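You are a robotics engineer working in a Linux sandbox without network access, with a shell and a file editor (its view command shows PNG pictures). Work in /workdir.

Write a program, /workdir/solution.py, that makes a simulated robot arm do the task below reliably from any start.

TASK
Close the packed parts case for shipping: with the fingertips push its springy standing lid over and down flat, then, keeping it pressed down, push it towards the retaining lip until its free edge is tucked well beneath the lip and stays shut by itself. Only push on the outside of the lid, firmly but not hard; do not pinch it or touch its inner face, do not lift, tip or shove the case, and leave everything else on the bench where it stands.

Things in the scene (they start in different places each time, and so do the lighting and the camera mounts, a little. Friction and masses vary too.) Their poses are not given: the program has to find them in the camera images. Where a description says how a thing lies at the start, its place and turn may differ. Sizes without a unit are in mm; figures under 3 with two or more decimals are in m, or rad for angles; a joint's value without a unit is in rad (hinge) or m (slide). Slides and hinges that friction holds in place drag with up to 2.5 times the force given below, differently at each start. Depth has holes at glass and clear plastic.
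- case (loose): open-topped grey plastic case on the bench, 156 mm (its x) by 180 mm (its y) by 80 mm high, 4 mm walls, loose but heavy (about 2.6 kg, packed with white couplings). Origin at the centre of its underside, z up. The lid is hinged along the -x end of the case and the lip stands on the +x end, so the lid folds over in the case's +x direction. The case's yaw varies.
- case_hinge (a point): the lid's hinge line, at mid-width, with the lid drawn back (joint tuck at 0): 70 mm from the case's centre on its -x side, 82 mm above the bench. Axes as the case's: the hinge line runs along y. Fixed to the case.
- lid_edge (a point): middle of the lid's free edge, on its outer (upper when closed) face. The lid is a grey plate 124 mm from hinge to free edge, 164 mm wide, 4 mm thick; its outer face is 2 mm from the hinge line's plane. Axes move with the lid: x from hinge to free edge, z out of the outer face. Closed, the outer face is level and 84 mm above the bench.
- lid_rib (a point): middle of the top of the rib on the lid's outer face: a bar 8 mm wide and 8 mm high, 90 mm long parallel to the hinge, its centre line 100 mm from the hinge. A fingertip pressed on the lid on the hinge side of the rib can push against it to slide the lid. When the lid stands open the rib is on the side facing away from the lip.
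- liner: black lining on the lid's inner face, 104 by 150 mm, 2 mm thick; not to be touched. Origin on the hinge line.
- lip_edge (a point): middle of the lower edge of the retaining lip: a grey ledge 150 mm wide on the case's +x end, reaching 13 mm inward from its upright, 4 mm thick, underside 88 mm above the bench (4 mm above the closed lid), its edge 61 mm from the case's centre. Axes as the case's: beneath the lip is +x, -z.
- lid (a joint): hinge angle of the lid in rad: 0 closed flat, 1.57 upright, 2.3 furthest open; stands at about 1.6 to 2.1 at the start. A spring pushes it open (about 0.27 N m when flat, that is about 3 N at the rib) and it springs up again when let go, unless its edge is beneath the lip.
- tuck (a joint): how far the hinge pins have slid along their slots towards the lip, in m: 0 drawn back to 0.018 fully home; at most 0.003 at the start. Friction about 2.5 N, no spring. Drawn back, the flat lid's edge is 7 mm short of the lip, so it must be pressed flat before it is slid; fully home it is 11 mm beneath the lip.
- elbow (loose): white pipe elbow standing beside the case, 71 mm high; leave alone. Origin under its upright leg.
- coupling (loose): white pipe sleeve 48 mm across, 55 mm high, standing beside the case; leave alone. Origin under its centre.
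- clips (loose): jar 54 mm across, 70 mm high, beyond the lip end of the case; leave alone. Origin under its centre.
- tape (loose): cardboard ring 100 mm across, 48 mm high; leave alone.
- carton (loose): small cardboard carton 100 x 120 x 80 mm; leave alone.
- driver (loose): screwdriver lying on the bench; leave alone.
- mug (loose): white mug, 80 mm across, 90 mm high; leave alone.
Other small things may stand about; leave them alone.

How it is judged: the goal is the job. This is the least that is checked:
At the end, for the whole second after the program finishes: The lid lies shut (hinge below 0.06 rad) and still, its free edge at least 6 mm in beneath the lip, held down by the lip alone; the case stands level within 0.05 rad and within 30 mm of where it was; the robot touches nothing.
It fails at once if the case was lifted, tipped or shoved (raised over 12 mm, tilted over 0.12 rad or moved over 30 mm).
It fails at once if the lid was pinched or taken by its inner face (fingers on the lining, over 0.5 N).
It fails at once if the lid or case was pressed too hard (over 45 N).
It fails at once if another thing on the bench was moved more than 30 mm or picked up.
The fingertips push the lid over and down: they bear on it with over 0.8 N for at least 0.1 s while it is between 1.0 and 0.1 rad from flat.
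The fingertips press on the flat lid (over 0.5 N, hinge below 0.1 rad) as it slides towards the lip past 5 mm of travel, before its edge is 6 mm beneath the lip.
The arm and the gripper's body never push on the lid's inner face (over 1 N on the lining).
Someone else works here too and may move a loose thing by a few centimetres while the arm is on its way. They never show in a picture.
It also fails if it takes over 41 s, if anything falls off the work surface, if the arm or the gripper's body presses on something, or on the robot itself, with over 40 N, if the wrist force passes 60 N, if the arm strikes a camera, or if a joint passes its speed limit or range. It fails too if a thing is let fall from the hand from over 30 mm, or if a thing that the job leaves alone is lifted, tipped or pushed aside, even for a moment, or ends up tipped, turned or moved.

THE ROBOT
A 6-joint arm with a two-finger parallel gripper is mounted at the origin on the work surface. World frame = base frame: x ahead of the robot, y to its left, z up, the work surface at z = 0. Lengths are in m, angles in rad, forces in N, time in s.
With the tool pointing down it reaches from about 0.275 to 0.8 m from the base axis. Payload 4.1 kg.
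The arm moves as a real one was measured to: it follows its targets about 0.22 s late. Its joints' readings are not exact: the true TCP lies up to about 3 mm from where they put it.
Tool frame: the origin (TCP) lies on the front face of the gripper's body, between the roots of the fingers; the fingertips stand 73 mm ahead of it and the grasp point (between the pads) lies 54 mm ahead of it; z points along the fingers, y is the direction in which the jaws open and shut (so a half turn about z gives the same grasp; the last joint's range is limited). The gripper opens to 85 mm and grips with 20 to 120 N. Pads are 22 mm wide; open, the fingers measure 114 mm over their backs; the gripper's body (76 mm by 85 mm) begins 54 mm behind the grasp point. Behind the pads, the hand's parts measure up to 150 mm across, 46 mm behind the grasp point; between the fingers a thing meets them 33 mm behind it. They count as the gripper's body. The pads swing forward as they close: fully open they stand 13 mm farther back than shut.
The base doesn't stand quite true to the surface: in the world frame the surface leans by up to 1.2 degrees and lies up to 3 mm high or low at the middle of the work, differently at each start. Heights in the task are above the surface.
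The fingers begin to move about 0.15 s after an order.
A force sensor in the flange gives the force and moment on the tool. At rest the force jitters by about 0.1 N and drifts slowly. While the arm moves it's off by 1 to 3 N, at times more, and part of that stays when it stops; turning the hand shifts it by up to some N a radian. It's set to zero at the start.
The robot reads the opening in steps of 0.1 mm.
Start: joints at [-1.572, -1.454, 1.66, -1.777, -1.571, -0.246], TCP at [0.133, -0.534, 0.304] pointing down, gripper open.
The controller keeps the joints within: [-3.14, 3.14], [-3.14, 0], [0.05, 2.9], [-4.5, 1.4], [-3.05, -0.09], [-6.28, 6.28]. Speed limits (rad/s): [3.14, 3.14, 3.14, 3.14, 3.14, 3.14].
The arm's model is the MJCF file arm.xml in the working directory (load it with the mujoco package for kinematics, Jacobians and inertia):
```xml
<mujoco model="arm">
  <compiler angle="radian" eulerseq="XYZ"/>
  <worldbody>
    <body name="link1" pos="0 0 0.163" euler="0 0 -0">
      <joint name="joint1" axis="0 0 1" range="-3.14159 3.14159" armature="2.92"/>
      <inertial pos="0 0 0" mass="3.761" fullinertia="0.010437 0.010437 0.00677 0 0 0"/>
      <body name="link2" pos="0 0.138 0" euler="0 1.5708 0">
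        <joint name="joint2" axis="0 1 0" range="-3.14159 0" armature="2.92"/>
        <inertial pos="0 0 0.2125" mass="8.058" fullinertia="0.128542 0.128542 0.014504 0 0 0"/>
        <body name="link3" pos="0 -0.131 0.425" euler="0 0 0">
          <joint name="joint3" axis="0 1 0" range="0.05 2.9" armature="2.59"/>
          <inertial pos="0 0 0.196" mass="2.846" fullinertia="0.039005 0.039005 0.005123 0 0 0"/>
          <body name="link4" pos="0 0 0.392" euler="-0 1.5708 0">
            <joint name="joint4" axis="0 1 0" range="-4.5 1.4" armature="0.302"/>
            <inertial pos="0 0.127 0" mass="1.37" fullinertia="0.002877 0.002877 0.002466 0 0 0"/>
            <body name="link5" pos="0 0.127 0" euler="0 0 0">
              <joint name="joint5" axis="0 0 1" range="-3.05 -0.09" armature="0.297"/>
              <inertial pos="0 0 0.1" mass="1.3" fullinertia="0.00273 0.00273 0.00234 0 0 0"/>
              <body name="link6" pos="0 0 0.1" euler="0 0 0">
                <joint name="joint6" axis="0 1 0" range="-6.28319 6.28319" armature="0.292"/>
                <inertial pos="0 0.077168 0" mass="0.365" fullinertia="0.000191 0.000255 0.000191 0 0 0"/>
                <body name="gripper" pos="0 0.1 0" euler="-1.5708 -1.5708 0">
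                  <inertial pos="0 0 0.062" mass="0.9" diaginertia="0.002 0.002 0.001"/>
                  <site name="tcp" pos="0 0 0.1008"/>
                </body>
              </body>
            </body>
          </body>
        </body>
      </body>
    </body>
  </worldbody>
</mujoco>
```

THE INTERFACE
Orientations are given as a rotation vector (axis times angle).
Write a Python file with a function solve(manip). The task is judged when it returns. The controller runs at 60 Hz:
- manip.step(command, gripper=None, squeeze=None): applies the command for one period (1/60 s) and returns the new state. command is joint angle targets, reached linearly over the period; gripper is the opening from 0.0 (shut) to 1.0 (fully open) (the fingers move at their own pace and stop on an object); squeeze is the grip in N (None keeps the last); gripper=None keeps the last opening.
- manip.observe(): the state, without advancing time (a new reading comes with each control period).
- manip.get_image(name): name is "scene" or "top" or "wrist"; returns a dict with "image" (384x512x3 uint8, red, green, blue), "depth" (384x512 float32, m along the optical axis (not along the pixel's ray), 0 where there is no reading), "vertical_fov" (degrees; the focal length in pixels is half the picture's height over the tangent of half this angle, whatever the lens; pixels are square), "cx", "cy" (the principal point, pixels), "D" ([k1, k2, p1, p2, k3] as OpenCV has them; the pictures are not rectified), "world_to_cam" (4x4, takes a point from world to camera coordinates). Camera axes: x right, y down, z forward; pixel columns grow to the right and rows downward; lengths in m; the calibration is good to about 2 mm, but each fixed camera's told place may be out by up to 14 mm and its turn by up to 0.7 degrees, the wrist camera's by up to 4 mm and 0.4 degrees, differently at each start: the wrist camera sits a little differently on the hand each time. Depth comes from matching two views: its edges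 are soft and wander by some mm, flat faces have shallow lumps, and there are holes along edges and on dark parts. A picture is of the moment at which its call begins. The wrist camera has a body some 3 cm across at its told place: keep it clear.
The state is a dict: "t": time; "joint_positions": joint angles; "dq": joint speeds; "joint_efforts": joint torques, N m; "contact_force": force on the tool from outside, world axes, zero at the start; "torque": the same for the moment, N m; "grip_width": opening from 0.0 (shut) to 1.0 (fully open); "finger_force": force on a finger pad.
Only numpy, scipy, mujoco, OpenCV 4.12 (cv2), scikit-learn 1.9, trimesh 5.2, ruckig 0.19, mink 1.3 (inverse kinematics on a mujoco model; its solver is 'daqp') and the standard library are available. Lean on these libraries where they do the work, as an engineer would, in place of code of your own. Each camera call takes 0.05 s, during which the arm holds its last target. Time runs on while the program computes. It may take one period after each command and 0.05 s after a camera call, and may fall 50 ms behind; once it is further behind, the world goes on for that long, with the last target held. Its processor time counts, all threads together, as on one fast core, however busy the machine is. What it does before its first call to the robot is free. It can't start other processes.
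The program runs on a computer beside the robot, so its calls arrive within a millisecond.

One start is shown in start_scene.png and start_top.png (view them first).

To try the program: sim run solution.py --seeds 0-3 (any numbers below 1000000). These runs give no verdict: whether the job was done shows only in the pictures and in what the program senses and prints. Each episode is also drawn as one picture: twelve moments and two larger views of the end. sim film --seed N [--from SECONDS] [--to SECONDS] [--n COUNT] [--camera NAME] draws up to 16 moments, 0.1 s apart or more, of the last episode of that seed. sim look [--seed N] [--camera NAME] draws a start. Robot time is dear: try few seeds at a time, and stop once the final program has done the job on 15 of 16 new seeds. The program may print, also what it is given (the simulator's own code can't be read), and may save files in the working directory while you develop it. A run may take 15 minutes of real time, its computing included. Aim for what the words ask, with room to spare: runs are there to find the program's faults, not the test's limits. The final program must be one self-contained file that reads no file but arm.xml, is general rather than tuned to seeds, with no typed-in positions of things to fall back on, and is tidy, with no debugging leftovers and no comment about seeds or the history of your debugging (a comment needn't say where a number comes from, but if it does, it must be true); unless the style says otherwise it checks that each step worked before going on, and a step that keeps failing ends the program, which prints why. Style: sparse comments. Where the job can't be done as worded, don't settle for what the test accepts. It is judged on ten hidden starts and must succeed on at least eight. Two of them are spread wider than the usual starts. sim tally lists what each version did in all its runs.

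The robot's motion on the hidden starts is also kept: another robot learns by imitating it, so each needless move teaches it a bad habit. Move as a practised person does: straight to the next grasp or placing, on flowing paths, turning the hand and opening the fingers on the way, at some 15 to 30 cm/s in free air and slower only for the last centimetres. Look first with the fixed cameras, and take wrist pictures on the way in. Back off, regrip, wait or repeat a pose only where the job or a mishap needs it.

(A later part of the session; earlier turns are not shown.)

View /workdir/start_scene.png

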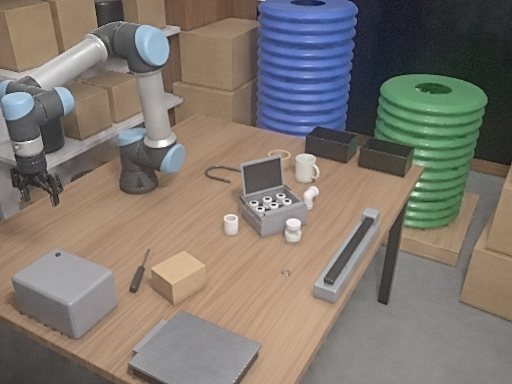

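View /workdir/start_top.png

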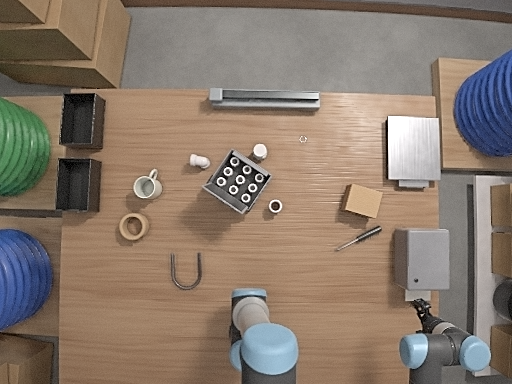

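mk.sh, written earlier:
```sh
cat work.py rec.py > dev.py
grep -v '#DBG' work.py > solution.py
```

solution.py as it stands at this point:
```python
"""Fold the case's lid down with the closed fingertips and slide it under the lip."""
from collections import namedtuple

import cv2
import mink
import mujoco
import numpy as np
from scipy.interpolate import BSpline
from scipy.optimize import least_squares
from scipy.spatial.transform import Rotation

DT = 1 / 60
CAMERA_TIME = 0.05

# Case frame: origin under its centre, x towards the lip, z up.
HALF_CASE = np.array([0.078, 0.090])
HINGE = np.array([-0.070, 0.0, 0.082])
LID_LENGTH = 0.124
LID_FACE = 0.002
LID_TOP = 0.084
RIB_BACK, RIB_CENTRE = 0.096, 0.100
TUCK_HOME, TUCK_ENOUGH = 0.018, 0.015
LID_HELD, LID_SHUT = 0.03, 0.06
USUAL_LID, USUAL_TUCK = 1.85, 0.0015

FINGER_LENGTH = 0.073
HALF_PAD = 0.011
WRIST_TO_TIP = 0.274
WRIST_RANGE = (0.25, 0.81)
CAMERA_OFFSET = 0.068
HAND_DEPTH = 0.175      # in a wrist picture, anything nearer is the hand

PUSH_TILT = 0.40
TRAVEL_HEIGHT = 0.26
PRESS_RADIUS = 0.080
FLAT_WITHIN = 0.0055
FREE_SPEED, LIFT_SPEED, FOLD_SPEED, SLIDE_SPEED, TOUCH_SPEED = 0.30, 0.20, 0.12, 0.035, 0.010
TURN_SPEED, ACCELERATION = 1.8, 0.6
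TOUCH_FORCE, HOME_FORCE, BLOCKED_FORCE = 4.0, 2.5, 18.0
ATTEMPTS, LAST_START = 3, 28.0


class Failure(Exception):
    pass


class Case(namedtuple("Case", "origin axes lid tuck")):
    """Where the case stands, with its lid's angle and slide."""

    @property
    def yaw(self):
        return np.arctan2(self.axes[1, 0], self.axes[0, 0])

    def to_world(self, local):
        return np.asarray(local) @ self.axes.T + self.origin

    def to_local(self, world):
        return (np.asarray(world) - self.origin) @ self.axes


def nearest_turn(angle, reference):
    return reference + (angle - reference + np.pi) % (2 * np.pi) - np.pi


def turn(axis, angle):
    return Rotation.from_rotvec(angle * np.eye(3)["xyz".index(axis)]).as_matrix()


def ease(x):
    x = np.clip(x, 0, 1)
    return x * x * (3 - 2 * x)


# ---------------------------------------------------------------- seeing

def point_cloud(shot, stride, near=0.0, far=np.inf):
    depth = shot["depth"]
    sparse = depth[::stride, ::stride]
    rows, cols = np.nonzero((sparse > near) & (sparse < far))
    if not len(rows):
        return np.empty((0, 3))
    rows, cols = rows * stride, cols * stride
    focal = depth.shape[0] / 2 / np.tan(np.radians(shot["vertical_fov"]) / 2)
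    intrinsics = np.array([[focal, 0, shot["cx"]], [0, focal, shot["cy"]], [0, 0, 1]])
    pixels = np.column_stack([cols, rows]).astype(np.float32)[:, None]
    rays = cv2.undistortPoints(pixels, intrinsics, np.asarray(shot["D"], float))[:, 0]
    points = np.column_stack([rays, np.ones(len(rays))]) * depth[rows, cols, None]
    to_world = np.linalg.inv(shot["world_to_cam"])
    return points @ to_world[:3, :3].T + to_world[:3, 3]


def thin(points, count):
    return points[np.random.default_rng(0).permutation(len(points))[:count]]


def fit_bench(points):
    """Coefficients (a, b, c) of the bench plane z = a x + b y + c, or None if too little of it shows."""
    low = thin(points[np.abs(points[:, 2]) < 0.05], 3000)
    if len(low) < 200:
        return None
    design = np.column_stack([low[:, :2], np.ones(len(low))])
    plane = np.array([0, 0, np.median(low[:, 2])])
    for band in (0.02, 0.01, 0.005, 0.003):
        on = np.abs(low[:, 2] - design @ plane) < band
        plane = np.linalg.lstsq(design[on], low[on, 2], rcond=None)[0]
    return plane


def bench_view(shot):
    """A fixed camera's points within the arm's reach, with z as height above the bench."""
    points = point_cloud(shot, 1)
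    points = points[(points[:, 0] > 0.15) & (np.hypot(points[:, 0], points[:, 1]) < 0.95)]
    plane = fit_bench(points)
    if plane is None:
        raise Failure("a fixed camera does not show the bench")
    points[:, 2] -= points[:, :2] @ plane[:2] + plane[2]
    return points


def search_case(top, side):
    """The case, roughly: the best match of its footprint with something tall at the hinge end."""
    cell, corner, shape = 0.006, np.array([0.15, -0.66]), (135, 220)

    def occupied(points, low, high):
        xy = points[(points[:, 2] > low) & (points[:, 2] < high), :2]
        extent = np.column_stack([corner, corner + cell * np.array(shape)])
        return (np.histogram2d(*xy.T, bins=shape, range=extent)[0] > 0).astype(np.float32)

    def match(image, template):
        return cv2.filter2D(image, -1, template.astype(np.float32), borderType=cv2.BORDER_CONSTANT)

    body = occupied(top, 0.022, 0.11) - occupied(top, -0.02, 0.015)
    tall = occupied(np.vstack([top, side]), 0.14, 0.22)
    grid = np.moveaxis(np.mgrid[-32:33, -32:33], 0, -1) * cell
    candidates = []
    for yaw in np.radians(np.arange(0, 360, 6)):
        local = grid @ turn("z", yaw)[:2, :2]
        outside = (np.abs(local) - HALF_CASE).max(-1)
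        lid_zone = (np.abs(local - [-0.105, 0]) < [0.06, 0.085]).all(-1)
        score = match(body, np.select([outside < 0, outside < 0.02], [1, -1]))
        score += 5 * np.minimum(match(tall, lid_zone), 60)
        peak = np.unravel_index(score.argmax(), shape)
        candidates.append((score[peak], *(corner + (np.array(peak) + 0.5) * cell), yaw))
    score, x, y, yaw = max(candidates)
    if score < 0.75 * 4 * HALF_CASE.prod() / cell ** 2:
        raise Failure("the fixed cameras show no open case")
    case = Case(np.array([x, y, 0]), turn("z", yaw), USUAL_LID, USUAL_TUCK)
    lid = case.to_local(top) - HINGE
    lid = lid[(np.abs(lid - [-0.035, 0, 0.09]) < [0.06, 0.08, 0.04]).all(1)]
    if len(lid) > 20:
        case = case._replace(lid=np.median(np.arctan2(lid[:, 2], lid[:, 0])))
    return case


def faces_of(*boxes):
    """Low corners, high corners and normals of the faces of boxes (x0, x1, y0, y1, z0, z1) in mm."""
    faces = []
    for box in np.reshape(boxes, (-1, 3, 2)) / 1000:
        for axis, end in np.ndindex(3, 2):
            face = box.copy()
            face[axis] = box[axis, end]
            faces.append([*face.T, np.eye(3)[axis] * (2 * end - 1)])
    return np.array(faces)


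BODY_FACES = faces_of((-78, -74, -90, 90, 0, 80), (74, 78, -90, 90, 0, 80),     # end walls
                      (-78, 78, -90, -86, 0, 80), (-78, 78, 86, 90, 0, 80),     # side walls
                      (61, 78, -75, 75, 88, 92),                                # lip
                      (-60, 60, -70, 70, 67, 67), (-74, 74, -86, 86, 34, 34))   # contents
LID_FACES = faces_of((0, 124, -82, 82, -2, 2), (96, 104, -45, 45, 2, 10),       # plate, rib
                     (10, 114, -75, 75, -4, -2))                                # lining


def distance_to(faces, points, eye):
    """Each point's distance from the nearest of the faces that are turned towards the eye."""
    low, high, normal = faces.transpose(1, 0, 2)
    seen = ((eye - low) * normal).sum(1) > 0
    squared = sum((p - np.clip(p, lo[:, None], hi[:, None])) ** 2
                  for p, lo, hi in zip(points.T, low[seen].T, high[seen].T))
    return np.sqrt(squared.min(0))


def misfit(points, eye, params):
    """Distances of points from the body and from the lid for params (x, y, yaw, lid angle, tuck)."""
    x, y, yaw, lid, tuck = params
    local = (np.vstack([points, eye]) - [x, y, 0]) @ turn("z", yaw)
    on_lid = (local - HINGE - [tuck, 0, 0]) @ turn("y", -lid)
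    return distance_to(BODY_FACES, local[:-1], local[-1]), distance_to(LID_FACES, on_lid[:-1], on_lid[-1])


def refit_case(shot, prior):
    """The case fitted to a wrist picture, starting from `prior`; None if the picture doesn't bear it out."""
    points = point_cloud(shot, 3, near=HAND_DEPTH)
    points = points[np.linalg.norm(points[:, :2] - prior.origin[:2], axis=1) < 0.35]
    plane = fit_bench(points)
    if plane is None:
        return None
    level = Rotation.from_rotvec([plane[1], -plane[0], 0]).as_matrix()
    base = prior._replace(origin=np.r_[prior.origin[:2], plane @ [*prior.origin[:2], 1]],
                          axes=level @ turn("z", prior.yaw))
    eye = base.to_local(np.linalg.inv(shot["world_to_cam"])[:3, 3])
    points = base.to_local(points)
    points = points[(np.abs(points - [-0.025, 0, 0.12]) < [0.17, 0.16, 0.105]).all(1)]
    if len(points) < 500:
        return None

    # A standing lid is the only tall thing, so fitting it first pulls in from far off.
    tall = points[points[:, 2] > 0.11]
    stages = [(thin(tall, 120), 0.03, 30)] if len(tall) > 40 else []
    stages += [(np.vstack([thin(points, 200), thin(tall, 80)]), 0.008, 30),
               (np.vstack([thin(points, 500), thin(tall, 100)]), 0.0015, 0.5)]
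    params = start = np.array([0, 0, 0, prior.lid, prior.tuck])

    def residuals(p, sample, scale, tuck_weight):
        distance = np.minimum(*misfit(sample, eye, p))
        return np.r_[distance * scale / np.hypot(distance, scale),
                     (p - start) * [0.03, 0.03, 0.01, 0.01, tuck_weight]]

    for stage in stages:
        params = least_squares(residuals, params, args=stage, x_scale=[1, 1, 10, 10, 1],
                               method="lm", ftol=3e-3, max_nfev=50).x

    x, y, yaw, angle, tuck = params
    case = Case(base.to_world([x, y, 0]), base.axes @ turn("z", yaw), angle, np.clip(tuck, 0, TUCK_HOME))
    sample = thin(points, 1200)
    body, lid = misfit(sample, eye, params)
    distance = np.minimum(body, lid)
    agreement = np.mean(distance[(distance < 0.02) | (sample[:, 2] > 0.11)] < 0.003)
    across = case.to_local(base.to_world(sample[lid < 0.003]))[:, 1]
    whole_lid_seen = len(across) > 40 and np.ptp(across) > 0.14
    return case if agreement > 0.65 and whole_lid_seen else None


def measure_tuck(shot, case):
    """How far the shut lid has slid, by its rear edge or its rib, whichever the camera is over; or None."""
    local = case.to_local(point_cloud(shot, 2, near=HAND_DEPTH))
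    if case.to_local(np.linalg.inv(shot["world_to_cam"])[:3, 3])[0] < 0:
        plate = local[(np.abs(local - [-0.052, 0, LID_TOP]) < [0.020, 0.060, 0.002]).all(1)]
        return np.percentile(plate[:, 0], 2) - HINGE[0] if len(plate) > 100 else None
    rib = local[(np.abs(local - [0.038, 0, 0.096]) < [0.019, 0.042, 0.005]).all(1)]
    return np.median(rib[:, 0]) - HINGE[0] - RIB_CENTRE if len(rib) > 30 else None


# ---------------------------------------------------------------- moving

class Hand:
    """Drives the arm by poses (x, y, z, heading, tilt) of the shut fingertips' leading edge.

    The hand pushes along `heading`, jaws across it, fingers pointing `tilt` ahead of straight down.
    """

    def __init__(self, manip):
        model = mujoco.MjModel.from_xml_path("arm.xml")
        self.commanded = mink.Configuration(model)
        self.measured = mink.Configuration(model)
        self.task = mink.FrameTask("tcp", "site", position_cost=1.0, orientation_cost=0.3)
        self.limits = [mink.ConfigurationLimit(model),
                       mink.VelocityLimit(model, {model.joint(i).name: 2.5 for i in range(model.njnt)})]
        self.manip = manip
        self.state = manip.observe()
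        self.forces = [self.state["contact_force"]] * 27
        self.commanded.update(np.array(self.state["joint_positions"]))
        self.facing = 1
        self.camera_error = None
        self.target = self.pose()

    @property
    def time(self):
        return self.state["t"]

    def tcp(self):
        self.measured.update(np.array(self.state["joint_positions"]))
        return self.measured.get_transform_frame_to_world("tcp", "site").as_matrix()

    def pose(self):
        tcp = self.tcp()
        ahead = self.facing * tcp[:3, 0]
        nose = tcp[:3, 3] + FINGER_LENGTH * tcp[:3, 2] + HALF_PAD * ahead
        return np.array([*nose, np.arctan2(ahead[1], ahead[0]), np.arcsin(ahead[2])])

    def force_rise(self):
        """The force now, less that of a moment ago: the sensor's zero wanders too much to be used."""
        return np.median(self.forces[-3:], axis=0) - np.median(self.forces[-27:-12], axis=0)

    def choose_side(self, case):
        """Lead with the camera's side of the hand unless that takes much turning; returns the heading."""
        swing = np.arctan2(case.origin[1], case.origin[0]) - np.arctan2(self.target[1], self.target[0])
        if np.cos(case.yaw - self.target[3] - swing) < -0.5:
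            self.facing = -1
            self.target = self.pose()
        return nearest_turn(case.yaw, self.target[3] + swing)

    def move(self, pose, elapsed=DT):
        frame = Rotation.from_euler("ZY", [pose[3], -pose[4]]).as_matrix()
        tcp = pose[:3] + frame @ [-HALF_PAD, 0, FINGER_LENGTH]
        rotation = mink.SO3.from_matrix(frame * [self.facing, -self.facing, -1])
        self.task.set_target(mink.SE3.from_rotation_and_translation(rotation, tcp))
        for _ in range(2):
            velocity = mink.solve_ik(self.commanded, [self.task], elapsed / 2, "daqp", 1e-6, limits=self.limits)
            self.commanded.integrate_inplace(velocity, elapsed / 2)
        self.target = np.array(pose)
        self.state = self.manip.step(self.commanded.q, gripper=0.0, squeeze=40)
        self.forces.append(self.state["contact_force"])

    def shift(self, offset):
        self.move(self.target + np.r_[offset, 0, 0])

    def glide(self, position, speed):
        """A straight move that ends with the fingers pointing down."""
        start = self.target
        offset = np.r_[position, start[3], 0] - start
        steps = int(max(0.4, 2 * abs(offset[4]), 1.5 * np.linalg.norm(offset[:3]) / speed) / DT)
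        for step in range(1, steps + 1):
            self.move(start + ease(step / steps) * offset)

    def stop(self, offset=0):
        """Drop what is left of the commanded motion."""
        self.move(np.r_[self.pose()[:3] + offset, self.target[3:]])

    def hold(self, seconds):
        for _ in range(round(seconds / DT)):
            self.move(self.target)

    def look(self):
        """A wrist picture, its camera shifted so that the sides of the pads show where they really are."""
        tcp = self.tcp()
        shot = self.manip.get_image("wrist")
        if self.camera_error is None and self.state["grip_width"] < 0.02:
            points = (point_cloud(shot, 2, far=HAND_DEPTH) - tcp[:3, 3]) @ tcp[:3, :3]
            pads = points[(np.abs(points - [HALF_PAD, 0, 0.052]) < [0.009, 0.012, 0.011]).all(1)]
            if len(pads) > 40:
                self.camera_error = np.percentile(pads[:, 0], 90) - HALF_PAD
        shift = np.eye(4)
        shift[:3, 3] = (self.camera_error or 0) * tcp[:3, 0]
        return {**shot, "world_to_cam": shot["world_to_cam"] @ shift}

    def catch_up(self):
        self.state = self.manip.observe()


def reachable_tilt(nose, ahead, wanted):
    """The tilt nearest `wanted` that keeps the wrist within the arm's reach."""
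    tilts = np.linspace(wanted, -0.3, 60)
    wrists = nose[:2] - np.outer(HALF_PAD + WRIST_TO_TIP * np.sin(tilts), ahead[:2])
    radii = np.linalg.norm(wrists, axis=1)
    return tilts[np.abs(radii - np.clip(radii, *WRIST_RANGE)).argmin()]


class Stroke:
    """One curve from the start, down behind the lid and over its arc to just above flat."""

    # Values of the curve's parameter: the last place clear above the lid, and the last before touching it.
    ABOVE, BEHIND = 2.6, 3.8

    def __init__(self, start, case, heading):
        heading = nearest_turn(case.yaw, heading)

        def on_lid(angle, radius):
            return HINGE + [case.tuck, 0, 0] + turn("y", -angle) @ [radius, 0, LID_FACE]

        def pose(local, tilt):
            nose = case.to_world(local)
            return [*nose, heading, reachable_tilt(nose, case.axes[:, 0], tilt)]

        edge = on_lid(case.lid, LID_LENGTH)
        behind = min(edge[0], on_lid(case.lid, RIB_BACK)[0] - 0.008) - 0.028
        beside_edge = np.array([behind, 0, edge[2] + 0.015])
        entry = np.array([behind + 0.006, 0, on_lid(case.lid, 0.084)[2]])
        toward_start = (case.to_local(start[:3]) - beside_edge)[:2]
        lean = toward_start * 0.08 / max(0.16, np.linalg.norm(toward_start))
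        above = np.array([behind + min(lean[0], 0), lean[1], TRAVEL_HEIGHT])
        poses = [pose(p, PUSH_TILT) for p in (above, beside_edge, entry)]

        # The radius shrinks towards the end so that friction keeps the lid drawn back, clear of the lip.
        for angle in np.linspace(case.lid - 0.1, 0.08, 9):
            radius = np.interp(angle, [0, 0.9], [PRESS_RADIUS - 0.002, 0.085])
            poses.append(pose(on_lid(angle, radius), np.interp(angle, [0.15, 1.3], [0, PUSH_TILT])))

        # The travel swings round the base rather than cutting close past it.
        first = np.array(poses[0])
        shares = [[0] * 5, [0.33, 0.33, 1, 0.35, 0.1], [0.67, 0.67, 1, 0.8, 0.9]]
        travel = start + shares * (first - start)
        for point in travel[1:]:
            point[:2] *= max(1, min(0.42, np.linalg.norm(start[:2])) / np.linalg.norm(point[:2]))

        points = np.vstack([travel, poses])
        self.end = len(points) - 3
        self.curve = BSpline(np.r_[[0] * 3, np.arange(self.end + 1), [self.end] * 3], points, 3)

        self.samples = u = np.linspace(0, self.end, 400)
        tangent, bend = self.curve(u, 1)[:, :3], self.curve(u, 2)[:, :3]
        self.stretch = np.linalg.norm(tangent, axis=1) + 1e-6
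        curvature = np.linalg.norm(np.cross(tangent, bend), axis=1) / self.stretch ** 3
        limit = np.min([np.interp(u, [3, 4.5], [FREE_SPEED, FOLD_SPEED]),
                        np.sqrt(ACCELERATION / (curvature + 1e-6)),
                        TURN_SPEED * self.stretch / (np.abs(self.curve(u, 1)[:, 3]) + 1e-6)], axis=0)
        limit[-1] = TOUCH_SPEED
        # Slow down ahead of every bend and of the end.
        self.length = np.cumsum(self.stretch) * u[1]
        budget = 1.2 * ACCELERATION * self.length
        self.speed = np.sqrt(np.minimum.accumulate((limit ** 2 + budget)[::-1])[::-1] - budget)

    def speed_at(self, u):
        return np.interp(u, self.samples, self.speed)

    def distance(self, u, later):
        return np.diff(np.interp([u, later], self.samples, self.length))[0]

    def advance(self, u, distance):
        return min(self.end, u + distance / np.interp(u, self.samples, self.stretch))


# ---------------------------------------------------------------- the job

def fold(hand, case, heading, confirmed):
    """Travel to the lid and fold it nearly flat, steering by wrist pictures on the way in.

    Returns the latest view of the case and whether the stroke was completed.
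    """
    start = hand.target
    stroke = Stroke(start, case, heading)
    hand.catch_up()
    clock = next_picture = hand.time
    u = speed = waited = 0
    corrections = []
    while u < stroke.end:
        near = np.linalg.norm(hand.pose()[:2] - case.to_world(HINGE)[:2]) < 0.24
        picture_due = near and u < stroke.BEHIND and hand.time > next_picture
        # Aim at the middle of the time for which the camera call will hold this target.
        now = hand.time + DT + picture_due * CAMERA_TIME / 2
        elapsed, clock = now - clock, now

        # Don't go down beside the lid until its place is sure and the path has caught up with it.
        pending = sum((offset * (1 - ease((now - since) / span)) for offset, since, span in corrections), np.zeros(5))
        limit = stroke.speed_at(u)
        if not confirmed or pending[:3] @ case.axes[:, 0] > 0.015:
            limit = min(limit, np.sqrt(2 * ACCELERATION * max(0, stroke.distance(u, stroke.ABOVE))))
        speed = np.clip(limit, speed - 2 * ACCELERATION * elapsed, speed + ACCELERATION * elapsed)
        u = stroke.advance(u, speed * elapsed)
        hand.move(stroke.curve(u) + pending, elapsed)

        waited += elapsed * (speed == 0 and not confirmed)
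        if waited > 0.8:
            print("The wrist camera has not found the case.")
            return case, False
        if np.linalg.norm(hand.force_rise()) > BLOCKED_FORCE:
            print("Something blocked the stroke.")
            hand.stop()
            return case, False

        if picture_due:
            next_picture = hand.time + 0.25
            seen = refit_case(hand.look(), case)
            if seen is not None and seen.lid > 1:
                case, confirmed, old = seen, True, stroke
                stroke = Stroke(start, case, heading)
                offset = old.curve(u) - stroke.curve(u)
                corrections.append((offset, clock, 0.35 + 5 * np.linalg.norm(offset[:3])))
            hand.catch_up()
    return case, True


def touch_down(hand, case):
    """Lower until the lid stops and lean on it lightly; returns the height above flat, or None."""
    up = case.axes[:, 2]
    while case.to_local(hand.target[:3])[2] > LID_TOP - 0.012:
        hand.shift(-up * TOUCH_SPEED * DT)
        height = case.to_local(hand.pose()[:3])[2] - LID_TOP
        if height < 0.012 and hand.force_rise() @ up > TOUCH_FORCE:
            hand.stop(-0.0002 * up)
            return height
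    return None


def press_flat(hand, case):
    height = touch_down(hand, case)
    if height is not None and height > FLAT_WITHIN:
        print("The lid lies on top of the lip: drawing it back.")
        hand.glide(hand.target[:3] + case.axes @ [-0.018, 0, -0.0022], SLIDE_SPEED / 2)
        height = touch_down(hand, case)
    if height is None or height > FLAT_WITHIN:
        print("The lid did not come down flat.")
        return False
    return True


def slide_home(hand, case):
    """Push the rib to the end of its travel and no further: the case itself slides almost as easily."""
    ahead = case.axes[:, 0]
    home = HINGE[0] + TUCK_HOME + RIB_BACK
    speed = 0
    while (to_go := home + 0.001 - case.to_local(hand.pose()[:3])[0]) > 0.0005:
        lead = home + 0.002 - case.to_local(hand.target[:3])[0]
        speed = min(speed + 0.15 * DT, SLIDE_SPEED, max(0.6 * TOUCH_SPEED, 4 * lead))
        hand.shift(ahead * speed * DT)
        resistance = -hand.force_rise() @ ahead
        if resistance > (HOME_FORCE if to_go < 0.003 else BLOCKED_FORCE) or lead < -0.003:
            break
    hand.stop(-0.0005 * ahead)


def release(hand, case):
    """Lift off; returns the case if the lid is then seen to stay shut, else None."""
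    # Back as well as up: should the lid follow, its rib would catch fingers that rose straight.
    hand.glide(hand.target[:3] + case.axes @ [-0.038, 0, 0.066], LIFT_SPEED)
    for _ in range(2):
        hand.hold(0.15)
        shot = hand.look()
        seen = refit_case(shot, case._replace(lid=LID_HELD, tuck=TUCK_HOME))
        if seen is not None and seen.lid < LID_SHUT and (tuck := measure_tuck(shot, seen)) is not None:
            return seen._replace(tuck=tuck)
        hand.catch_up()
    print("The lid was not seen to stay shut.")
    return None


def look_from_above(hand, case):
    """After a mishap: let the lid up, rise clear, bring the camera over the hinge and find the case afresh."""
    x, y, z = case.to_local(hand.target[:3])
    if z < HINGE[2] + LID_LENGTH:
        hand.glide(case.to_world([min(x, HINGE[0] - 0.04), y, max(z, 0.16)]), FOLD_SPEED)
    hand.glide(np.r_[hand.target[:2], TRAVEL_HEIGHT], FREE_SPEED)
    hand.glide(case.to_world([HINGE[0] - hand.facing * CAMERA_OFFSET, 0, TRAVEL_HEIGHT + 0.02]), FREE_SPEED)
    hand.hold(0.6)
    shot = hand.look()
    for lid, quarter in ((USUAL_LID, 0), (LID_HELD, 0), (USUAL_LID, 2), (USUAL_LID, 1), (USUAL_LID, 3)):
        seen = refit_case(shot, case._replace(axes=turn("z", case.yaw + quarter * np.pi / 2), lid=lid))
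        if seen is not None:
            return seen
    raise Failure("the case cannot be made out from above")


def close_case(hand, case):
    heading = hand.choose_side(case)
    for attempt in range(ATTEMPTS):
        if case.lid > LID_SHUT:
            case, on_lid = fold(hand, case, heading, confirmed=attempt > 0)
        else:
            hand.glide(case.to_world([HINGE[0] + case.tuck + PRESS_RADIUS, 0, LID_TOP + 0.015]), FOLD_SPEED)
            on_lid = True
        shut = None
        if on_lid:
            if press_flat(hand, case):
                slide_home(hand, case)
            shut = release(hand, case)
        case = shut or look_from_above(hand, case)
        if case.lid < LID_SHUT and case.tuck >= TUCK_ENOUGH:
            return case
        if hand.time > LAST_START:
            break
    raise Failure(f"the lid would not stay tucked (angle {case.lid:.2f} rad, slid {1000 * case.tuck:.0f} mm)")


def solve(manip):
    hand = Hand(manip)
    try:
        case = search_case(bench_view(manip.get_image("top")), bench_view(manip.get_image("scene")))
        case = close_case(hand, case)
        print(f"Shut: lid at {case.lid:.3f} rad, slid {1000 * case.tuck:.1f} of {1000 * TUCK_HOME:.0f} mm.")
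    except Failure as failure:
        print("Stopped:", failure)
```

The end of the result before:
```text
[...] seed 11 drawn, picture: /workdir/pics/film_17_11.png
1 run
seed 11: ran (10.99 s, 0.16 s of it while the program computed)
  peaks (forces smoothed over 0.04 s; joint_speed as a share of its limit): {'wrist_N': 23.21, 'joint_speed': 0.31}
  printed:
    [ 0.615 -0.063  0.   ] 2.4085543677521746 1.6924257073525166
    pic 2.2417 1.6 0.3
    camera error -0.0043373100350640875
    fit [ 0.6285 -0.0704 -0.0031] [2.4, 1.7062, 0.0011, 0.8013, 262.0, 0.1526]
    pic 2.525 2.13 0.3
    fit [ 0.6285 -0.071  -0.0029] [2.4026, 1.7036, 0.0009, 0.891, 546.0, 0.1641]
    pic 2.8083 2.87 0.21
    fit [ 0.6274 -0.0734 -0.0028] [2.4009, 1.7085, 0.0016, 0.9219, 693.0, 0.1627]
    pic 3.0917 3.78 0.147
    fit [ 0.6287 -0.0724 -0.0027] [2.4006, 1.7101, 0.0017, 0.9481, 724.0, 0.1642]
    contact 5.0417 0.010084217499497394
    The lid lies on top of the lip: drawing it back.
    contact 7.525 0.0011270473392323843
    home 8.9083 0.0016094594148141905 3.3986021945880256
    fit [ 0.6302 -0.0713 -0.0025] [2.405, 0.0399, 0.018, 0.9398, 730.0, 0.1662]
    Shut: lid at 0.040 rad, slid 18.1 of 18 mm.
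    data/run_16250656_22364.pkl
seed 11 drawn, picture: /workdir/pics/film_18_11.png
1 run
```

```bash
cd /workdir; python - <<'E'
s=open('work.py').read()
def rep(a,b):
    global s
    assert s.count(a)==1,a
    s=s.replace(a,b)
i=s.index('def close_case')
s=s[:i]+'''def close_case(hand, case):
    heading = hand.choose_side(case)
    first_seen = case.origin
    for attempt in range(ATTEMPTS):
        if case.lid > LID_SHUT:
            case, on_lid = fold(hand, case, heading, confirmed=attempt > 0)
        else:
            hand.glide(case.to_world([HINGE[0] + case.tuck + PRESS_RADIUS, 0, LID_TOP + 0.015]), FOLD_SPEED)
            on_lid = True
        hand.manip.note=case  #DBG
        if attempt == 0:
            pushed_at = case.origin
        shut = None
        if on_lid:
            if press_flat(hand, case):
                slide_home(hand, case)
            shut = release(hand, case)
        case = shut or look_from_above(hand, case)
        outcome = (f"lid at {case.lid:.3f} rad and slid {1000 * case.tuck:.1f} of {1000 * TUCK_HOME:.0f} mm; "
                   f"case {1000 * np.linalg.norm(case.origin - pushed_at):.1f} mm from where the push began, "
                   f"{1000 * np.linalg.norm(case.origin - first_seen):.0f} mm from where it was first seen")
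        if case.lid < LID_SHUT and case.tuck >= TUCK_ENOUGH:
            return outcome
        if hand.time > LAST_START:
            break
    raise Failure(f"the lid would not stay tucked: {outcome}")


def solve(manip):
    hand = Hand(manip)
    try:
        case = search_case(bench_view(manip.get_image("top")), bench_view(manip.get_image("scene")))
        print(case.origin,case.yaw,case.lid)  #DBG
        print("Shut:", close_case(hand, case))
    except Failure as failure:
        print("Stopped:", failure)
'''
rep("    first_seen = case.origin\n","    first_seen = pushed_at = case.origin\n")
rep('''    while (to_go := home + 0.001 - case.to_local(hand.pose()[:3])[0]) > 0.0005:
        lead = home + 0.002 - case.to_local(hand.target[:3])[0]
        speed = min(speed + 0.15 * DT, SLIDE_SPEED, max(0.6 * TOUCH_SPEED, 4 * lead))
''','''    while (to_go := home - case.to_local(hand.pose()[:3])[0]) > -0.0005:
        target_to_go = home - case.to_local(hand.target[:3])[0]
        speed = min(speed + 0.15 * DT, SLIDE_SPEED, max(0.6 * TOUCH_SPEED, 4 * (target_to_go + 0.002)))
''')
rep("(HOME_FORCE if to_go < 0.003 else BLOCKED_FORCE) or lead < -0.003","(HOME_FORCE if to_go < 0.002 else BLOCKED_FORCE) or target_to_go < -0.005")
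rep("return angle if False" if False else "def nearest_turn(angle, reference):\n","def nearest_turn(angle, reference):\n")
open('work.py','w').write(s)
E
sh mk.sh; cat solution.py; sim run solution.py --seeds 100-103
```

```text
"""Fold the case's lid down with the closed fingertips and slide it under the lip."""
from collections import namedtuple

import cv2
import mink
import mujoco
import numpy as np
from scipy.interpolate import BSpline
from scipy.optimize import least_squares
from scipy.spatial.transform import Rotation

DT = 1 / 60
CAMERA_TIME = 0.05

# Case frame: origin under its centre, x towards the lip, z up.
HALF_CASE = np.array([0.078, 0.090])
HINGE = np.array([-0.070, 0.0, 0.082])
LID_LENGTH = 0.124
LID_FACE = 0.002
LID_TOP = 0.084
RIB_BACK, RIB_CENTRE = 0.096, 0.100
TUCK_HOME, TUCK_ENOUGH = 0.018, 0.015
LID_HELD, LID_SHUT = 0.03, 0.06
USUAL_LID, USUAL_TUCK = 1.85, 0.0015

FINGER_LENGTH = 0.073
HALF_PAD = 0.011
WRIST_TO_TIP = 0.274
WRIST_RANGE = (0.25, 0.81)
CAMERA_OFFSET = 0.068
HAND_DEPTH = 0.175      # in a wrist picture, anything nearer is the hand

PUSH_TILT = 0.40
TRAVEL_HEIGHT = 0.26
PRESS_RADIUS = 0.080
FLAT_WITHIN = 0.0055
FREE_SPEED, LIFT_SPEED, FOLD_SPEED, SLIDE_SPEED, TOUCH_SPEED = 0.30, 0.20, 0.12, 0.035, 0.010
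TURN_SPEED, ACCELERATION = 1.8, 0.6
TOUCH_FORCE, HOME_FORCE, BLOCKED_FORCE = 4.0, 2.5, 18.0
ATTEMPTS, LAST_START = 3, 28.0


class Failure(Exception):
    pass


class Case(namedtuple("Case", "origin axes lid tuck")):
    """Where the case stands, with its lid's angle and slide."""

    @property
    def yaw(self):
        return np.arctan2(self.axes[1, 0], self.axes[0, 0])

    def to_world(self, local):
        return np.asarray(local) @ self.axes.T + self.origin

    def to_local(self, world):
        return (np.asarray(world) - self.origin) @ self.axes


def nearest_turn(angle, reference):
    return reference + (angle - reference + np.pi) % (2 * np.pi) - np.pi


def turn(axis, angle):
    return Rotation.from_rotvec(angle * np.eye(3)["xyz".index(axis)]).as_matrix()


def ease(x):
    x = np.clip(x, 0, 1)
    return x * x * (3 - 2 * x)


# ---------------------------------------------------------------- seeing

def point_cloud(shot, stride, near=0.0, far=np.inf):
    depth = shot["depth"]
    sparse = depth[::stride, ::stride]
    rows, cols = np.nonzero((sparse > near) & (sparse < far))
    if not len(rows):
        return np.empty((0, 3))
    rows, cols = rows * stride, cols * stride
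    focal = depth.shape[0] / 2 / np.tan(np.radians(shot["vertical_fov"]) / 2)
    intrinsics = np.array([[focal, 0, shot["cx"]], [0, focal, shot["cy"]], [0, 0, 1]])
    pixels = np.column_stack([cols, rows]).astype(np.float32)[:, None]
    rays = cv2.undistortPoints(pixels, intrinsics, np.asarray(shot["D"], float))[:, 0]
    points = np.column_stack([rays, np.ones(len(rays))]) * depth[rows, cols, None]
    to_world = np.linalg.inv(shot["world_to_cam"])
    return points @ to_world[:3, :3].T + to_world[:3, 3]


def thin(points, count):
    return points[np.random.default_rng(0).permutation(len(points))[:count]]


def fit_bench(points):
    """Coefficients (a, b, c) of the bench plane z = a x + b y + c, or None if too little of it shows."""
    low = thin(points[np.abs(points[:, 2]) < 0.05], 3000)
    if len(low) < 200:
        return None
    design = np.column_stack([low[:, :2], np.ones(len(low))])
    plane = np.array([0, 0, np.median(low[:, 2])])
    for band in (0.02, 0.01, 0.005, 0.003):
        on = np.abs(low[:, 2] - design @ plane) < band
        plane = np.linalg.lstsq(design[on], low[on, 2], rcond=None)[0]
    return plane


def bench_view(shot):
    """A fixed camera's points within the arm's reach, with z as height above the bench."""
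    points = point_cloud(shot, 1)
    points = points[(points[:, 0] > 0.15) & (np.hypot(points[:, 0], points[:, 1]) < 0.95)]
    plane = fit_bench(points)
    if plane is None:
        raise Failure("a fixed camera does not show the bench")
    points[:, 2] -= points[:, :2] @ plane[:2] + plane[2]
    return points


def search_case(top, side):
    """The case, roughly: the best match of its footprint with something tall at the hinge end."""
    cell, corner, shape = 0.006, np.array([0.15, -0.66]), (135, 220)

    def occupied(points, low, high):
        xy = points[(points[:, 2] > low) & (points[:, 2] < high), :2]
        extent = np.column_stack([corner, corner + cell * np.array(shape)])
        return (np.histogram2d(*xy.T, bins=shape, range=extent)[0] > 0).astype(np.float32)

    def match(image, template):
        return cv2.filter2D(image, -1, template.astype(np.float32), borderType=cv2.BORDER_CONSTANT)

    body = occupied(top, 0.022, 0.11) - occupied(top, -0.02, 0.015)
    tall = occupied(np.vstack([top, side]), 0.14, 0.22)
    grid = np.moveaxis(np.mgrid[-32:33, -32:33], 0, -1) * cell
    candidates = []
    for yaw in np.radians(np.arange(0, 360, 6)):
        local = grid @ turn("z", yaw)[:2, :2]
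        outside = (np.abs(local) - HALF_CASE).max(-1)
        lid_zone = (np.abs(local - [-0.105, 0]) < [0.06, 0.085]).all(-1)
        score = match(body, np.select([outside < 0, outside < 0.02], [1, -1]))
        score += 5 * np.minimum(match(tall, lid_zone), 60)
        peak = np.unravel_index(score.argmax(), shape)
        candidates.append((score[peak], *(corner + (np.array(peak) + 0.5) * cell), yaw))
    score, x, y, yaw = max(candidates)
    if score < 0.75 * 4 * HALF_CASE.prod() / cell ** 2:
        raise Failure("the fixed cameras show no open case")
    case = Case(np.array([x, y, 0]), turn("z", yaw), USUAL_LID, USUAL_TUCK)
    lid = case.to_local(top) - HINGE
    lid = lid[(np.abs(lid - [-0.035, 0, 0.09]) < [0.06, 0.08, 0.04]).all(1)]
    if len(lid) > 20:
        case = case._replace(lid=np.median(np.arctan2(lid[:, 2], lid[:, 0])))
    return case


def faces_of(*boxes):
    """Low corners, high corners and normals of the faces of boxes (x0, x1, y0, y1, z0, z1) in mm."""
    faces = []
    for box in np.reshape(boxes, (-1, 3, 2)) / 1000:
        for axis, end in np.ndindex(3, 2):
            face = box.copy()
            face[axis] = box[axis, end]
            faces.append([*face.T, np.eye(3)[axis] * (2 * end - 1)])
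    return np.array(faces)


BODY_FACES = faces_of((-78, -74, -90, 90, 0, 80), (74, 78, -90, 90, 0, 80),     # end walls
                      (-78, 78, -90, -86, 0, 80), (-78, 78, 86, 90, 0, 80),     # side walls
                      (61, 78, -75, 75, 88, 92),                                # lip
                      (-60, 60, -70, 70, 67, 67), (-74, 74, -86, 86, 34, 34))   # contents
LID_FACES = faces_of((0, 124, -82, 82, -2, 2), (96, 104, -45, 45, 2, 10),       # plate, rib
                     (10, 114, -75, 75, -4, -2))                                # lining


def distance_to(faces, points, eye):
    """Each point's distance from the nearest of the faces that are turned towards the eye."""
    low, high, normal = faces.transpose(1, 0, 2)
    seen = ((eye - low) * normal).sum(1) > 0
    squared = sum((p - np.clip(p, lo[:, None], hi[:, None])) ** 2
                  for p, lo, hi in zip(points.T, low[seen].T, high[seen].T))
    return np.sqrt(squared.min(0))


def misfit(points, eye, params):
    """Distances of points from the body and from the lid for params (x, y, yaw, lid angle, tuck)."""
    x, y, yaw, lid, tuck = params
    local = (np.vstack([points, eye]) - [x, y, 0]) @ turn("z", yaw)
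    on_lid = (local - HINGE - [tuck, 0, 0]) @ turn("y", -lid)
    return distance_to(BODY_FACES, local[:-1], local[-1]), distance_to(LID_FACES, on_lid[:-1], on_lid[-1])


def refit_case(shot, prior):
    """The case fitted to a wrist picture, starting from `prior`; None if the picture doesn't bear it out."""
    points = point_cloud(shot, 3, near=HAND_DEPTH)
    points = points[np.linalg.norm(points[:, :2] - prior.origin[:2], axis=1) < 0.35]
    plane = fit_bench(points)
    if plane is None:
        return None
    level = Rotation.from_rotvec([plane[1], -plane[0], 0]).as_matrix()
    base = prior._replace(origin=np.r_[prior.origin[:2], plane @ [*prior.origin[:2], 1]],
                          axes=level @ turn("z", prior.yaw))
    eye = base.to_local(np.linalg.inv(shot["world_to_cam"])[:3, 3])
    points = base.to_local(points)
    points = points[(np.abs(points - [-0.025, 0, 0.12]) < [0.17, 0.16, 0.105]).all(1)]
    if len(points) < 500:
        return None

    # A standing lid is the only tall thing, so fitting it first pulls in from far off.
    tall = points[points[:, 2] > 0.11]
    stages = [(thin(tall, 120), 0.03, 30)] if len(tall) > 40 else []
    stages += [(np.vstack([thin(points, 200), thin(tall, 80)]), 0.008, 30),
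               (np.vstack([thin(points, 500), thin(tall, 100)]), 0.0015, 0.5)]
    params = start = np.array([0, 0, 0, prior.lid, prior.tuck])

    def residuals(p, sample, scale, tuck_weight):
        distance = np.minimum(*misfit(sample, eye, p))
        return np.r_[distance * scale / np.hypot(distance, scale),
                     (p - start) * [0.03, 0.03, 0.01, 0.01, tuck_weight]]

    for stage in stages:
        params = least_squares(residuals, params, args=stage, x_scale=[1, 1, 10, 10, 1],
                               method="lm", ftol=3e-3, max_nfev=50).x

    x, y, yaw, angle, tuck = params
    case = Case(base.to_world([x, y, 0]), base.axes @ turn("z", yaw), angle, np.clip(tuck, 0, TUCK_HOME))
    sample = thin(points, 1200)
    body, lid = misfit(sample, eye, params)
    distance = np.minimum(body, lid)
    agreement = np.mean(distance[(distance < 0.02) | (sample[:, 2] > 0.11)] < 0.003)
    across = case.to_local(base.to_world(sample[lid < 0.003]))[:, 1]
    whole_lid_seen = len(across) > 40 and np.ptp(across) > 0.14
    return case if agreement > 0.65 and whole_lid_seen else None


def measure_tuck(shot, case):
    """How far the shut lid has slid, by its rear edge or its rib, whichever the camera is over; or None."""
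    local = case.to_local(point_cloud(shot, 2, near=HAND_DEPTH))
    if case.to_local(np.linalg.inv(shot["world_to_cam"])[:3, 3])[0] < 0:
        plate = local[(np.abs(local - [-0.052, 0, LID_TOP]) < [0.020, 0.060, 0.002]).all(1)]
        return np.percentile(plate[:, 0], 2) - HINGE[0] if len(plate) > 100 else None
    rib = local[(np.abs(local - [0.038, 0, 0.096]) < [0.019, 0.042, 0.005]).all(1)]
    return np.median(rib[:, 0]) - HINGE[0] - RIB_CENTRE if len(rib) > 30 else None


# ---------------------------------------------------------------- moving

class Hand:
    """Drives the arm by poses (x, y, z, heading, tilt) of the shut fingertips' leading edge.

    The hand pushes along `heading`, jaws across it, fingers pointing `tilt` ahead of straight down.
    """

    def __init__(self, manip):
        model = mujoco.MjModel.from_xml_path("arm.xml")
        self.commanded = mink.Configuration(model)
        self.measured = mink.Configuration(model)
        self.task = mink.FrameTask("tcp", "site", position_cost=1.0, orientation_cost=0.3)
        self.limits = [mink.ConfigurationLimit(model),
                       mink.VelocityLimit(model, {model.joint(i).name: 2.5 for i in range(model.njnt)})]
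        self.manip = manip
        self.state = manip.observe()
        self.forces = [self.state["contact_force"]] * 27
        self.commanded.update(np.array(self.state["joint_positions"]))
        self.facing = 1
        self.camera_error = None
        self.target = self.pose()

    @property
    def time(self):
        return self.state["t"]

    def tcp(self):
        self.measured.update(np.array(self.state["joint_positions"]))
        return self.measured.get_transform_frame_to_world("tcp", "site").as_matrix()

    def pose(self):
        tcp = self.tcp()
        ahead = self.facing * tcp[:3, 0]
        nose = tcp[:3, 3] + FINGER_LENGTH * tcp[:3, 2] + HALF_PAD * ahead
        return np.array([*nose, np.arctan2(ahead[1], ahead[0]), np.arcsin(ahead[2])])

    def force_rise(self):
        """The force now, less that of a moment ago: the sensor's zero wanders too much to be used."""
        return np.median(self.forces[-3:], axis=0) - np.median(self.forces[-27:-12], axis=0)

    def choose_side(self, case):
        """Lead with the camera's side of the hand unless that takes much turning; returns the heading."""
        swing = np.arctan2(case.origin[1], case.origin[0]) - np.arctan2(self.target[1], self.target[0])
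        if np.cos(case.yaw - self.target[3] - swing) < -0.5:
            self.facing = -1
            self.target = self.pose()
        return nearest_turn(case.yaw, self.target[3] + swing)

    def move(self, pose, elapsed=DT):
        frame = Rotation.from_euler("ZY", [pose[3], -pose[4]]).as_matrix()
        tcp = pose[:3] + frame @ [-HALF_PAD, 0, FINGER_LENGTH]
        rotation = mink.SO3.from_matrix(frame * [self.facing, -self.facing, -1])
        self.task.set_target(mink.SE3.from_rotation_and_translation(rotation, tcp))
        for _ in range(2):
            velocity = mink.solve_ik(self.commanded, [self.task], elapsed / 2, "daqp", 1e-6, limits=self.limits)
            self.commanded.integrate_inplace(velocity, elapsed / 2)
        self.target = np.array(pose)
        self.state = self.manip.step(self.commanded.q, gripper=0.0, squeeze=40)
        self.forces.append(self.state["contact_force"])

    def shift(self, offset):
        self.move(self.target + np.r_[offset, 0, 0])

    def glide(self, position, speed):
        """A straight move that ends with the fingers pointing down."""
        start = self.target
        offset = np.r_[position, start[3], 0] - start
        steps = int(max(0.4, 2 * abs(offset[4]), 1.5 * np.linalg.norm(offset[:3]) / speed) / DT)
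        for step in range(1, steps + 1):
            self.move(start + ease(step / steps) * offset)

    def stop(self, offset=0):
        """Drop what is left of the commanded motion."""
        self.move(np.r_[self.pose()[:3] + offset, self.target[3:]])

    def hold(self, seconds):
        for _ in range(round(seconds / DT)):
            self.move(self.target)

    def look(self):
        """A wrist picture, its camera shifted so that the sides of the pads show where they really are."""
        tcp = self.tcp()
        shot = self.manip.get_image("wrist")
        if self.camera_error is None and self.state["grip_width"] < 0.02:
            points = (point_cloud(shot, 2, far=HAND_DEPTH) - tcp[:3, 3]) @ tcp[:3, :3]
            pads = points[(np.abs(points - [HALF_PAD, 0, 0.052]) < [0.009, 0.012, 0.011]).all(1)]
            if len(pads) > 40:
                self.camera_error = np.percentile(pads[:, 0], 90) - HALF_PAD
        shift = np.eye(4)
        shift[:3, 3] = (self.camera_error or 0) * tcp[:3, 0]
        return {**shot, "world_to_cam": shot["world_to_cam"] @ shift}

    def catch_up(self):
        self.state = self.manip.observe()


def reachable_tilt(nose, ahead, wanted):
    """The tilt nearest `wanted` that keeps the wrist within the arm's reach."""
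    tilts = np.linspace(wanted, -0.3, 60)
    wrists = nose[:2] - np.outer(HALF_PAD + WRIST_TO_TIP * np.sin(tilts), ahead[:2])
    radii = np.linalg.norm(wrists, axis=1)
    return tilts[np.abs(radii - np.clip(radii, *WRIST_RANGE)).argmin()]


class Stroke:
    """One curve from the start, down behind the lid and over its arc to just above flat."""

    # Values of the curve's parameter: the last place clear above the lid, and the last before touching it.
    ABOVE, BEHIND = 2.6, 3.8

    def __init__(self, start, case, heading):
        heading = nearest_turn(case.yaw, heading)

        def on_lid(angle, radius):
            return HINGE + [case.tuck, 0, 0] + turn("y", -angle) @ [radius, 0, LID_FACE]

        def pose(local, tilt):
            nose = case.to_world(local)
            return [*nose, heading, reachable_tilt(nose, case.axes[:, 0], tilt)]

        edge = on_lid(case.lid, LID_LENGTH)
        behind = min(edge[0], on_lid(case.lid, RIB_BACK)[0] - 0.008) - 0.028
        beside_edge = np.array([behind, 0, edge[2] + 0.015])
        entry = np.array([behind + 0.006, 0, on_lid(case.lid, 0.084)[2]])
        toward_start = (case.to_local(start[:3]) - beside_edge)[:2]
        lean = toward_start * 0.08 / max(0.16, np.linalg.norm(toward_start))
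        above = np.array([behind + min(lean[0], 0), lean[1], TRAVEL_HEIGHT])
        poses = [pose(p, PUSH_TILT) for p in (above, beside_edge, entry)]

        # The radius shrinks towards the end so that friction keeps the lid drawn back, clear of the lip.
        for angle in np.linspace(case.lid - 0.1, 0.08, 9):
            radius = np.interp(angle, [0, 0.9], [PRESS_RADIUS - 0.002, 0.085])
            poses.append(pose(on_lid(angle, radius), np.interp(angle, [0.15, 1.3], [0, PUSH_TILT])))

        # The travel swings round the base rather than cutting close past it.
        first = np.array(poses[0])
        shares = [[0] * 5, [0.33, 0.33, 1, 0.35, 0.1], [0.67, 0.67, 1, 0.8, 0.9]]
        travel = start + shares * (first - start)
        for point in travel[1:]:
            point[:2] *= max(1, min(0.42, np.linalg.norm(start[:2])) / np.linalg.norm(point[:2]))

        points = np.vstack([travel, poses])
        self.end = len(points) - 3
        self.curve = BSpline(np.r_[[0] * 3, np.arange(self.end + 1), [self.end] * 3], points, 3)

        self.samples = u = np.linspace(0, self.end, 400)
        tangent, bend = self.curve(u, 1)[:, :3], self.curve(u, 2)[:, :3]
        self.stretch = np.linalg.norm(tangent, axis=1) + 1e-6
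        curvature = np.linalg.norm(np.cross(tangent, bend), axis=1) / self.stretch ** 3
        limit = np.min([np.interp(u, [3, 4.5], [FREE_SPEED, FOLD_SPEED]),
                        np.sqrt(ACCELERATION / (curvature + 1e-6)),
                        TURN_SPEED * self.stretch / (np.abs(self.curve(u, 1)[:, 3]) + 1e-6)], axis=0)
        limit[-1] = TOUCH_SPEED
        # Slow down ahead of every bend and of the end.
        self.length = np.cumsum(self.stretch) * u[1]
        budget = 1.2 * ACCELERATION * self.length
        self.speed = np.sqrt(np.minimum.accumulate((limit ** 2 + budget)[::-1])[::-1] - budget)

    def speed_at(self, u):
        return np.interp(u, self.samples, self.speed)

    def distance(self, u, later):
        return np.diff(np.interp([u, later], self.samples, self.length))[0]

    def advance(self, u, distance):
        return min(self.end, u + distance / np.interp(u, self.samples, self.stretch))


# ---------------------------------------------------------------- the job

def fold(hand, case, heading, confirmed):
    """Travel to the lid and fold it nearly flat, steering by wrist pictures on the way in.

    Returns the latest view of the case and whether the stroke was completed.
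    """
    start = hand.target
    stroke = Stroke(start, case, heading)
    hand.catch_up()
    clock = next_picture = hand.time
    u = speed = waited = 0
    corrections = []
    while u < stroke.end:
        near = np.linalg.norm(hand.pose()[:2] - case.to_world(HINGE)[:2]) < 0.24
        picture_due = near and u < stroke.BEHIND and hand.time > next_picture
        # Aim at the middle of the time for which the camera call will hold this target.
        now = hand.time + DT + picture_due * CAMERA_TIME / 2
        elapsed, clock = now - clock, now

        # Don't go down beside the lid until its place is sure and the path has caught up with it.
        pending = sum((offset * (1 - ease((now - since) / span)) for offset, since, span in corrections), np.zeros(5))
        limit = stroke.speed_at(u)
        if not confirmed or pending[:3] @ case.axes[:, 0] > 0.015:
            limit = min(limit, np.sqrt(2 * ACCELERATION * max(0, stroke.distance(u, stroke.ABOVE))))
        speed = np.clip(limit, speed - 2 * ACCELERATION * elapsed, speed + ACCELERATION * elapsed)
        u = stroke.advance(u, speed * elapsed)
        hand.move(stroke.curve(u) + pending, elapsed)

        waited += elapsed * (speed == 0 and not confirmed)
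        if waited > 0.8:
            print("The wrist camera has not found the case.")
            return case, False
        if np.linalg.norm(hand.force_rise()) > BLOCKED_FORCE:
            print("Something blocked the stroke.")
            hand.stop()
            return case, False

        if picture_due:
            next_picture = hand.time + 0.25
            seen = refit_case(hand.look(), case)
            if seen is not None and seen.lid > 1:
                case, confirmed, old = seen, True, stroke
                stroke = Stroke(start, case, heading)
                offset = old.curve(u) - stroke.curve(u)
                corrections.append((offset, clock, 0.35 + 5 * np.linalg.norm(offset[:3])))
            hand.catch_up()
    return case, True


def touch_down(hand, case):
    """Lower until the lid stops and lean on it lightly; returns the height above flat, or None."""
    up = case.axes[:, 2]
    while case.to_local(hand.target[:3])[2] > LID_TOP - 0.012:
        hand.shift(-up * TOUCH_SPEED * DT)
        height = case.to_local(hand.pose()[:3])[2] - LID_TOP
        if height < 0.012 and hand.force_rise() @ up > TOUCH_FORCE:
            hand.stop(-0.0002 * up)
            return height
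    return None


def press_flat(hand, case):
    height = touch_down(hand, case)
    if height is not None and height > FLAT_WITHIN:
        print("The lid lies on top of the lip: drawing it back.")
        hand.glide(hand.target[:3] + case.axes @ [-0.018, 0, -0.0022], SLIDE_SPEED / 2)
        height = touch_down(hand, case)
    if height is None or height > FLAT_WITHIN:
        print("The lid did not come down flat.")
        return False
    return True


def slide_home(hand, case):
    """Push the rib to the end of its travel and no further: the case itself slides almost as easily."""
    ahead = case.axes[:, 0]
    home = HINGE[0] + TUCK_HOME + RIB_BACK
    speed = 0
    while (to_go := home - case.to_local(hand.pose()[:3])[0]) > -0.0005:
        target_to_go = home - case.to_local(hand.target[:3])[0]
        speed = min(speed + 0.15 * DT, SLIDE_SPEED, max(0.6 * TOUCH_SPEED, 4 * (target_to_go + 0.002)))
        hand.shift(ahead * speed * DT)
        resistance = -hand.force_rise() @ ahead
        if resistance > (HOME_FORCE if to_go < 0.002 else BLOCKED_FORCE) or target_to_go < -0.005:
            break
    hand.stop(-0.0005 * ahead)


def release(hand, case):
    """Lift off; returns the case if the lid is then seen to stay shut, else None."""
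    # Back as well as up: should the lid follow, its rib would catch fingers that rose straight.
    hand.glide(hand.target[:3] + case.axes @ [-0.038, 0, 0.066], LIFT_SPEED)
    for _ in range(2):
        hand.hold(0.15)
        shot = hand.look()
        seen = refit_case(shot, case._replace(lid=LID_HELD, tuck=TUCK_HOME))
        if seen is not None and seen.lid < LID_SHUT and (tuck := measure_tuck(shot, seen)) is not None:
            return seen._replace(tuck=tuck)
        hand.catch_up()
    print("The lid was not seen to stay shut.")
    return None


def look_from_above(hand, case):
    """After a mishap: let the lid up, rise clear, bring the camera over the hinge and find the case afresh."""
    x, y, z = case.to_local(hand.target[:3])
    if z < HINGE[2] + LID_LENGTH:
        hand.glide(case.to_world([min(x, HINGE[0] - 0.04), y, max(z, 0.16)]), FOLD_SPEED)
    hand.glide(np.r_[hand.target[:2], TRAVEL_HEIGHT], FREE_SPEED)
    hand.glide(case.to_world([HINGE[0] - hand.facing * CAMERA_OFFSET, 0, TRAVEL_HEIGHT + 0.02]), FREE_SPEED)
    hand.hold(0.6)
    shot = hand.look()
    for lid, quarter in ((USUAL_LID, 0), (LID_HELD, 0), (USUAL_LID, 2), (USUAL_LID, 1), (USUAL_LID, 3)):
        seen = refit_case(shot, case._replace(axes=turn("z", case.yaw + quarter * np.pi / 2), lid=lid))
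        if seen is not None:
            return seen
    raise Failure("the case cannot be made out from above")


def close_case(hand, case):
    heading = hand.choose_side(case)
    first_seen = pushed_at = case.origin
    for attempt in range(ATTEMPTS):
        if case.lid > LID_SHUT:
            case, on_lid = fold(hand, case, heading, confirmed=attempt > 0)
        else:
            hand.glide(case.to_world([HINGE[0] + case.tuck + PRESS_RADIUS, 0, LID_TOP + 0.015]), FOLD_SPEED)
            on_lid = True
        if attempt == 0:
            pushed_at = case.origin
        shut = None
        if on_lid:
            if press_flat(hand, case):
                slide_home(hand, case)
            shut = release(hand, case)
        case = shut or look_from_above(hand, case)
        outcome = (f"lid at {case.lid:.3f} rad and slid {1000 * case.tuck:.1f} of {1000 * TUCK_HOME:.0f} mm; "
                   f"case {1000 * np.linalg.norm(case.origin - pushed_at):.1f} mm from where the push began, "
                   f"{1000 * np.linalg.norm(case.origin - first_seen):.0f} mm from where it was first seen")
        if case.lid < LID_SHUT and case.tuck >= TUCK_ENOUGH:
            return outcome
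        if hand.time > LAST_START:
            break
    raise Failure(f"the lid would not stay tucked: {outcome}")


def solve(manip):
    hand = Hand(manip)
    try:
        case = search_case(bench_view(manip.get_image("top")), bench_view(manip.get_image("scene")))
        print("Shut:", close_case(hand, case))
    except Failure as failure:
        print("Stopped:", failure)
seed 100: ran (9.45 s, 0.15 s of it while the program computed)
  peaks (forces smoothed over 0.04 s; joint_speed as a share of its limit): {'wrist_N': 11.13, 'joint_speed': 0.26}
  printed:
    Shut: lid at 0.040 rad and slid 17.6 of 18 mm; case 1.0 mm from where the push began, 25 mm from where it was first seen
seed 101: ran (9.51 s, 0.12 s of it while the program computed)
  peaks (forces smoothed over 0.04 s; joint_speed as a share of its limit): {'wrist_N': 12.37, 'joint_speed': 0.24}
  printed:
    Shut: lid at 0.038 rad and slid 18.1 of 18 mm; case 0.8 mm from where the push began, 5 mm from where it was first seen
seed 102: ran (9.87 s, 0.16 s of it while the program computed)
  peaks (forces smoothed over 0.04 s; joint_speed as a share of its limit): {'wrist_N': 13.81, 'joint_speed': 0.36}
  printed:
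    Shut: lid at 0.039 rad and slid 18.1 of 18 mm; case 1.4 mm from where the push began, 10 mm from where it was first seen
seed 103: ran (8.85 s, 0.15 s of it while the program computed)
  peaks (forces smoothed over 0.04 s; joint_speed as a share of its limit): {'wrist_N': 13.94, 'joint_speed': 0.51}
  printed:
    Shut: lid at 0.035 rad and slid 17.5 of 18 mm; case 0.9 mm from where the push began, 21 mm from where it was first seen
seed 100 drawn, picture: /workdir/pics/film_22_100.png
seed 101 drawn, picture: /workdir/pics/film_22_101.png
seed 102 drawn, picture: /workdir/pics/film_22_102.png
seed 103 drawn, picture: /workdir/pics/film_22_103.png
4 run
```

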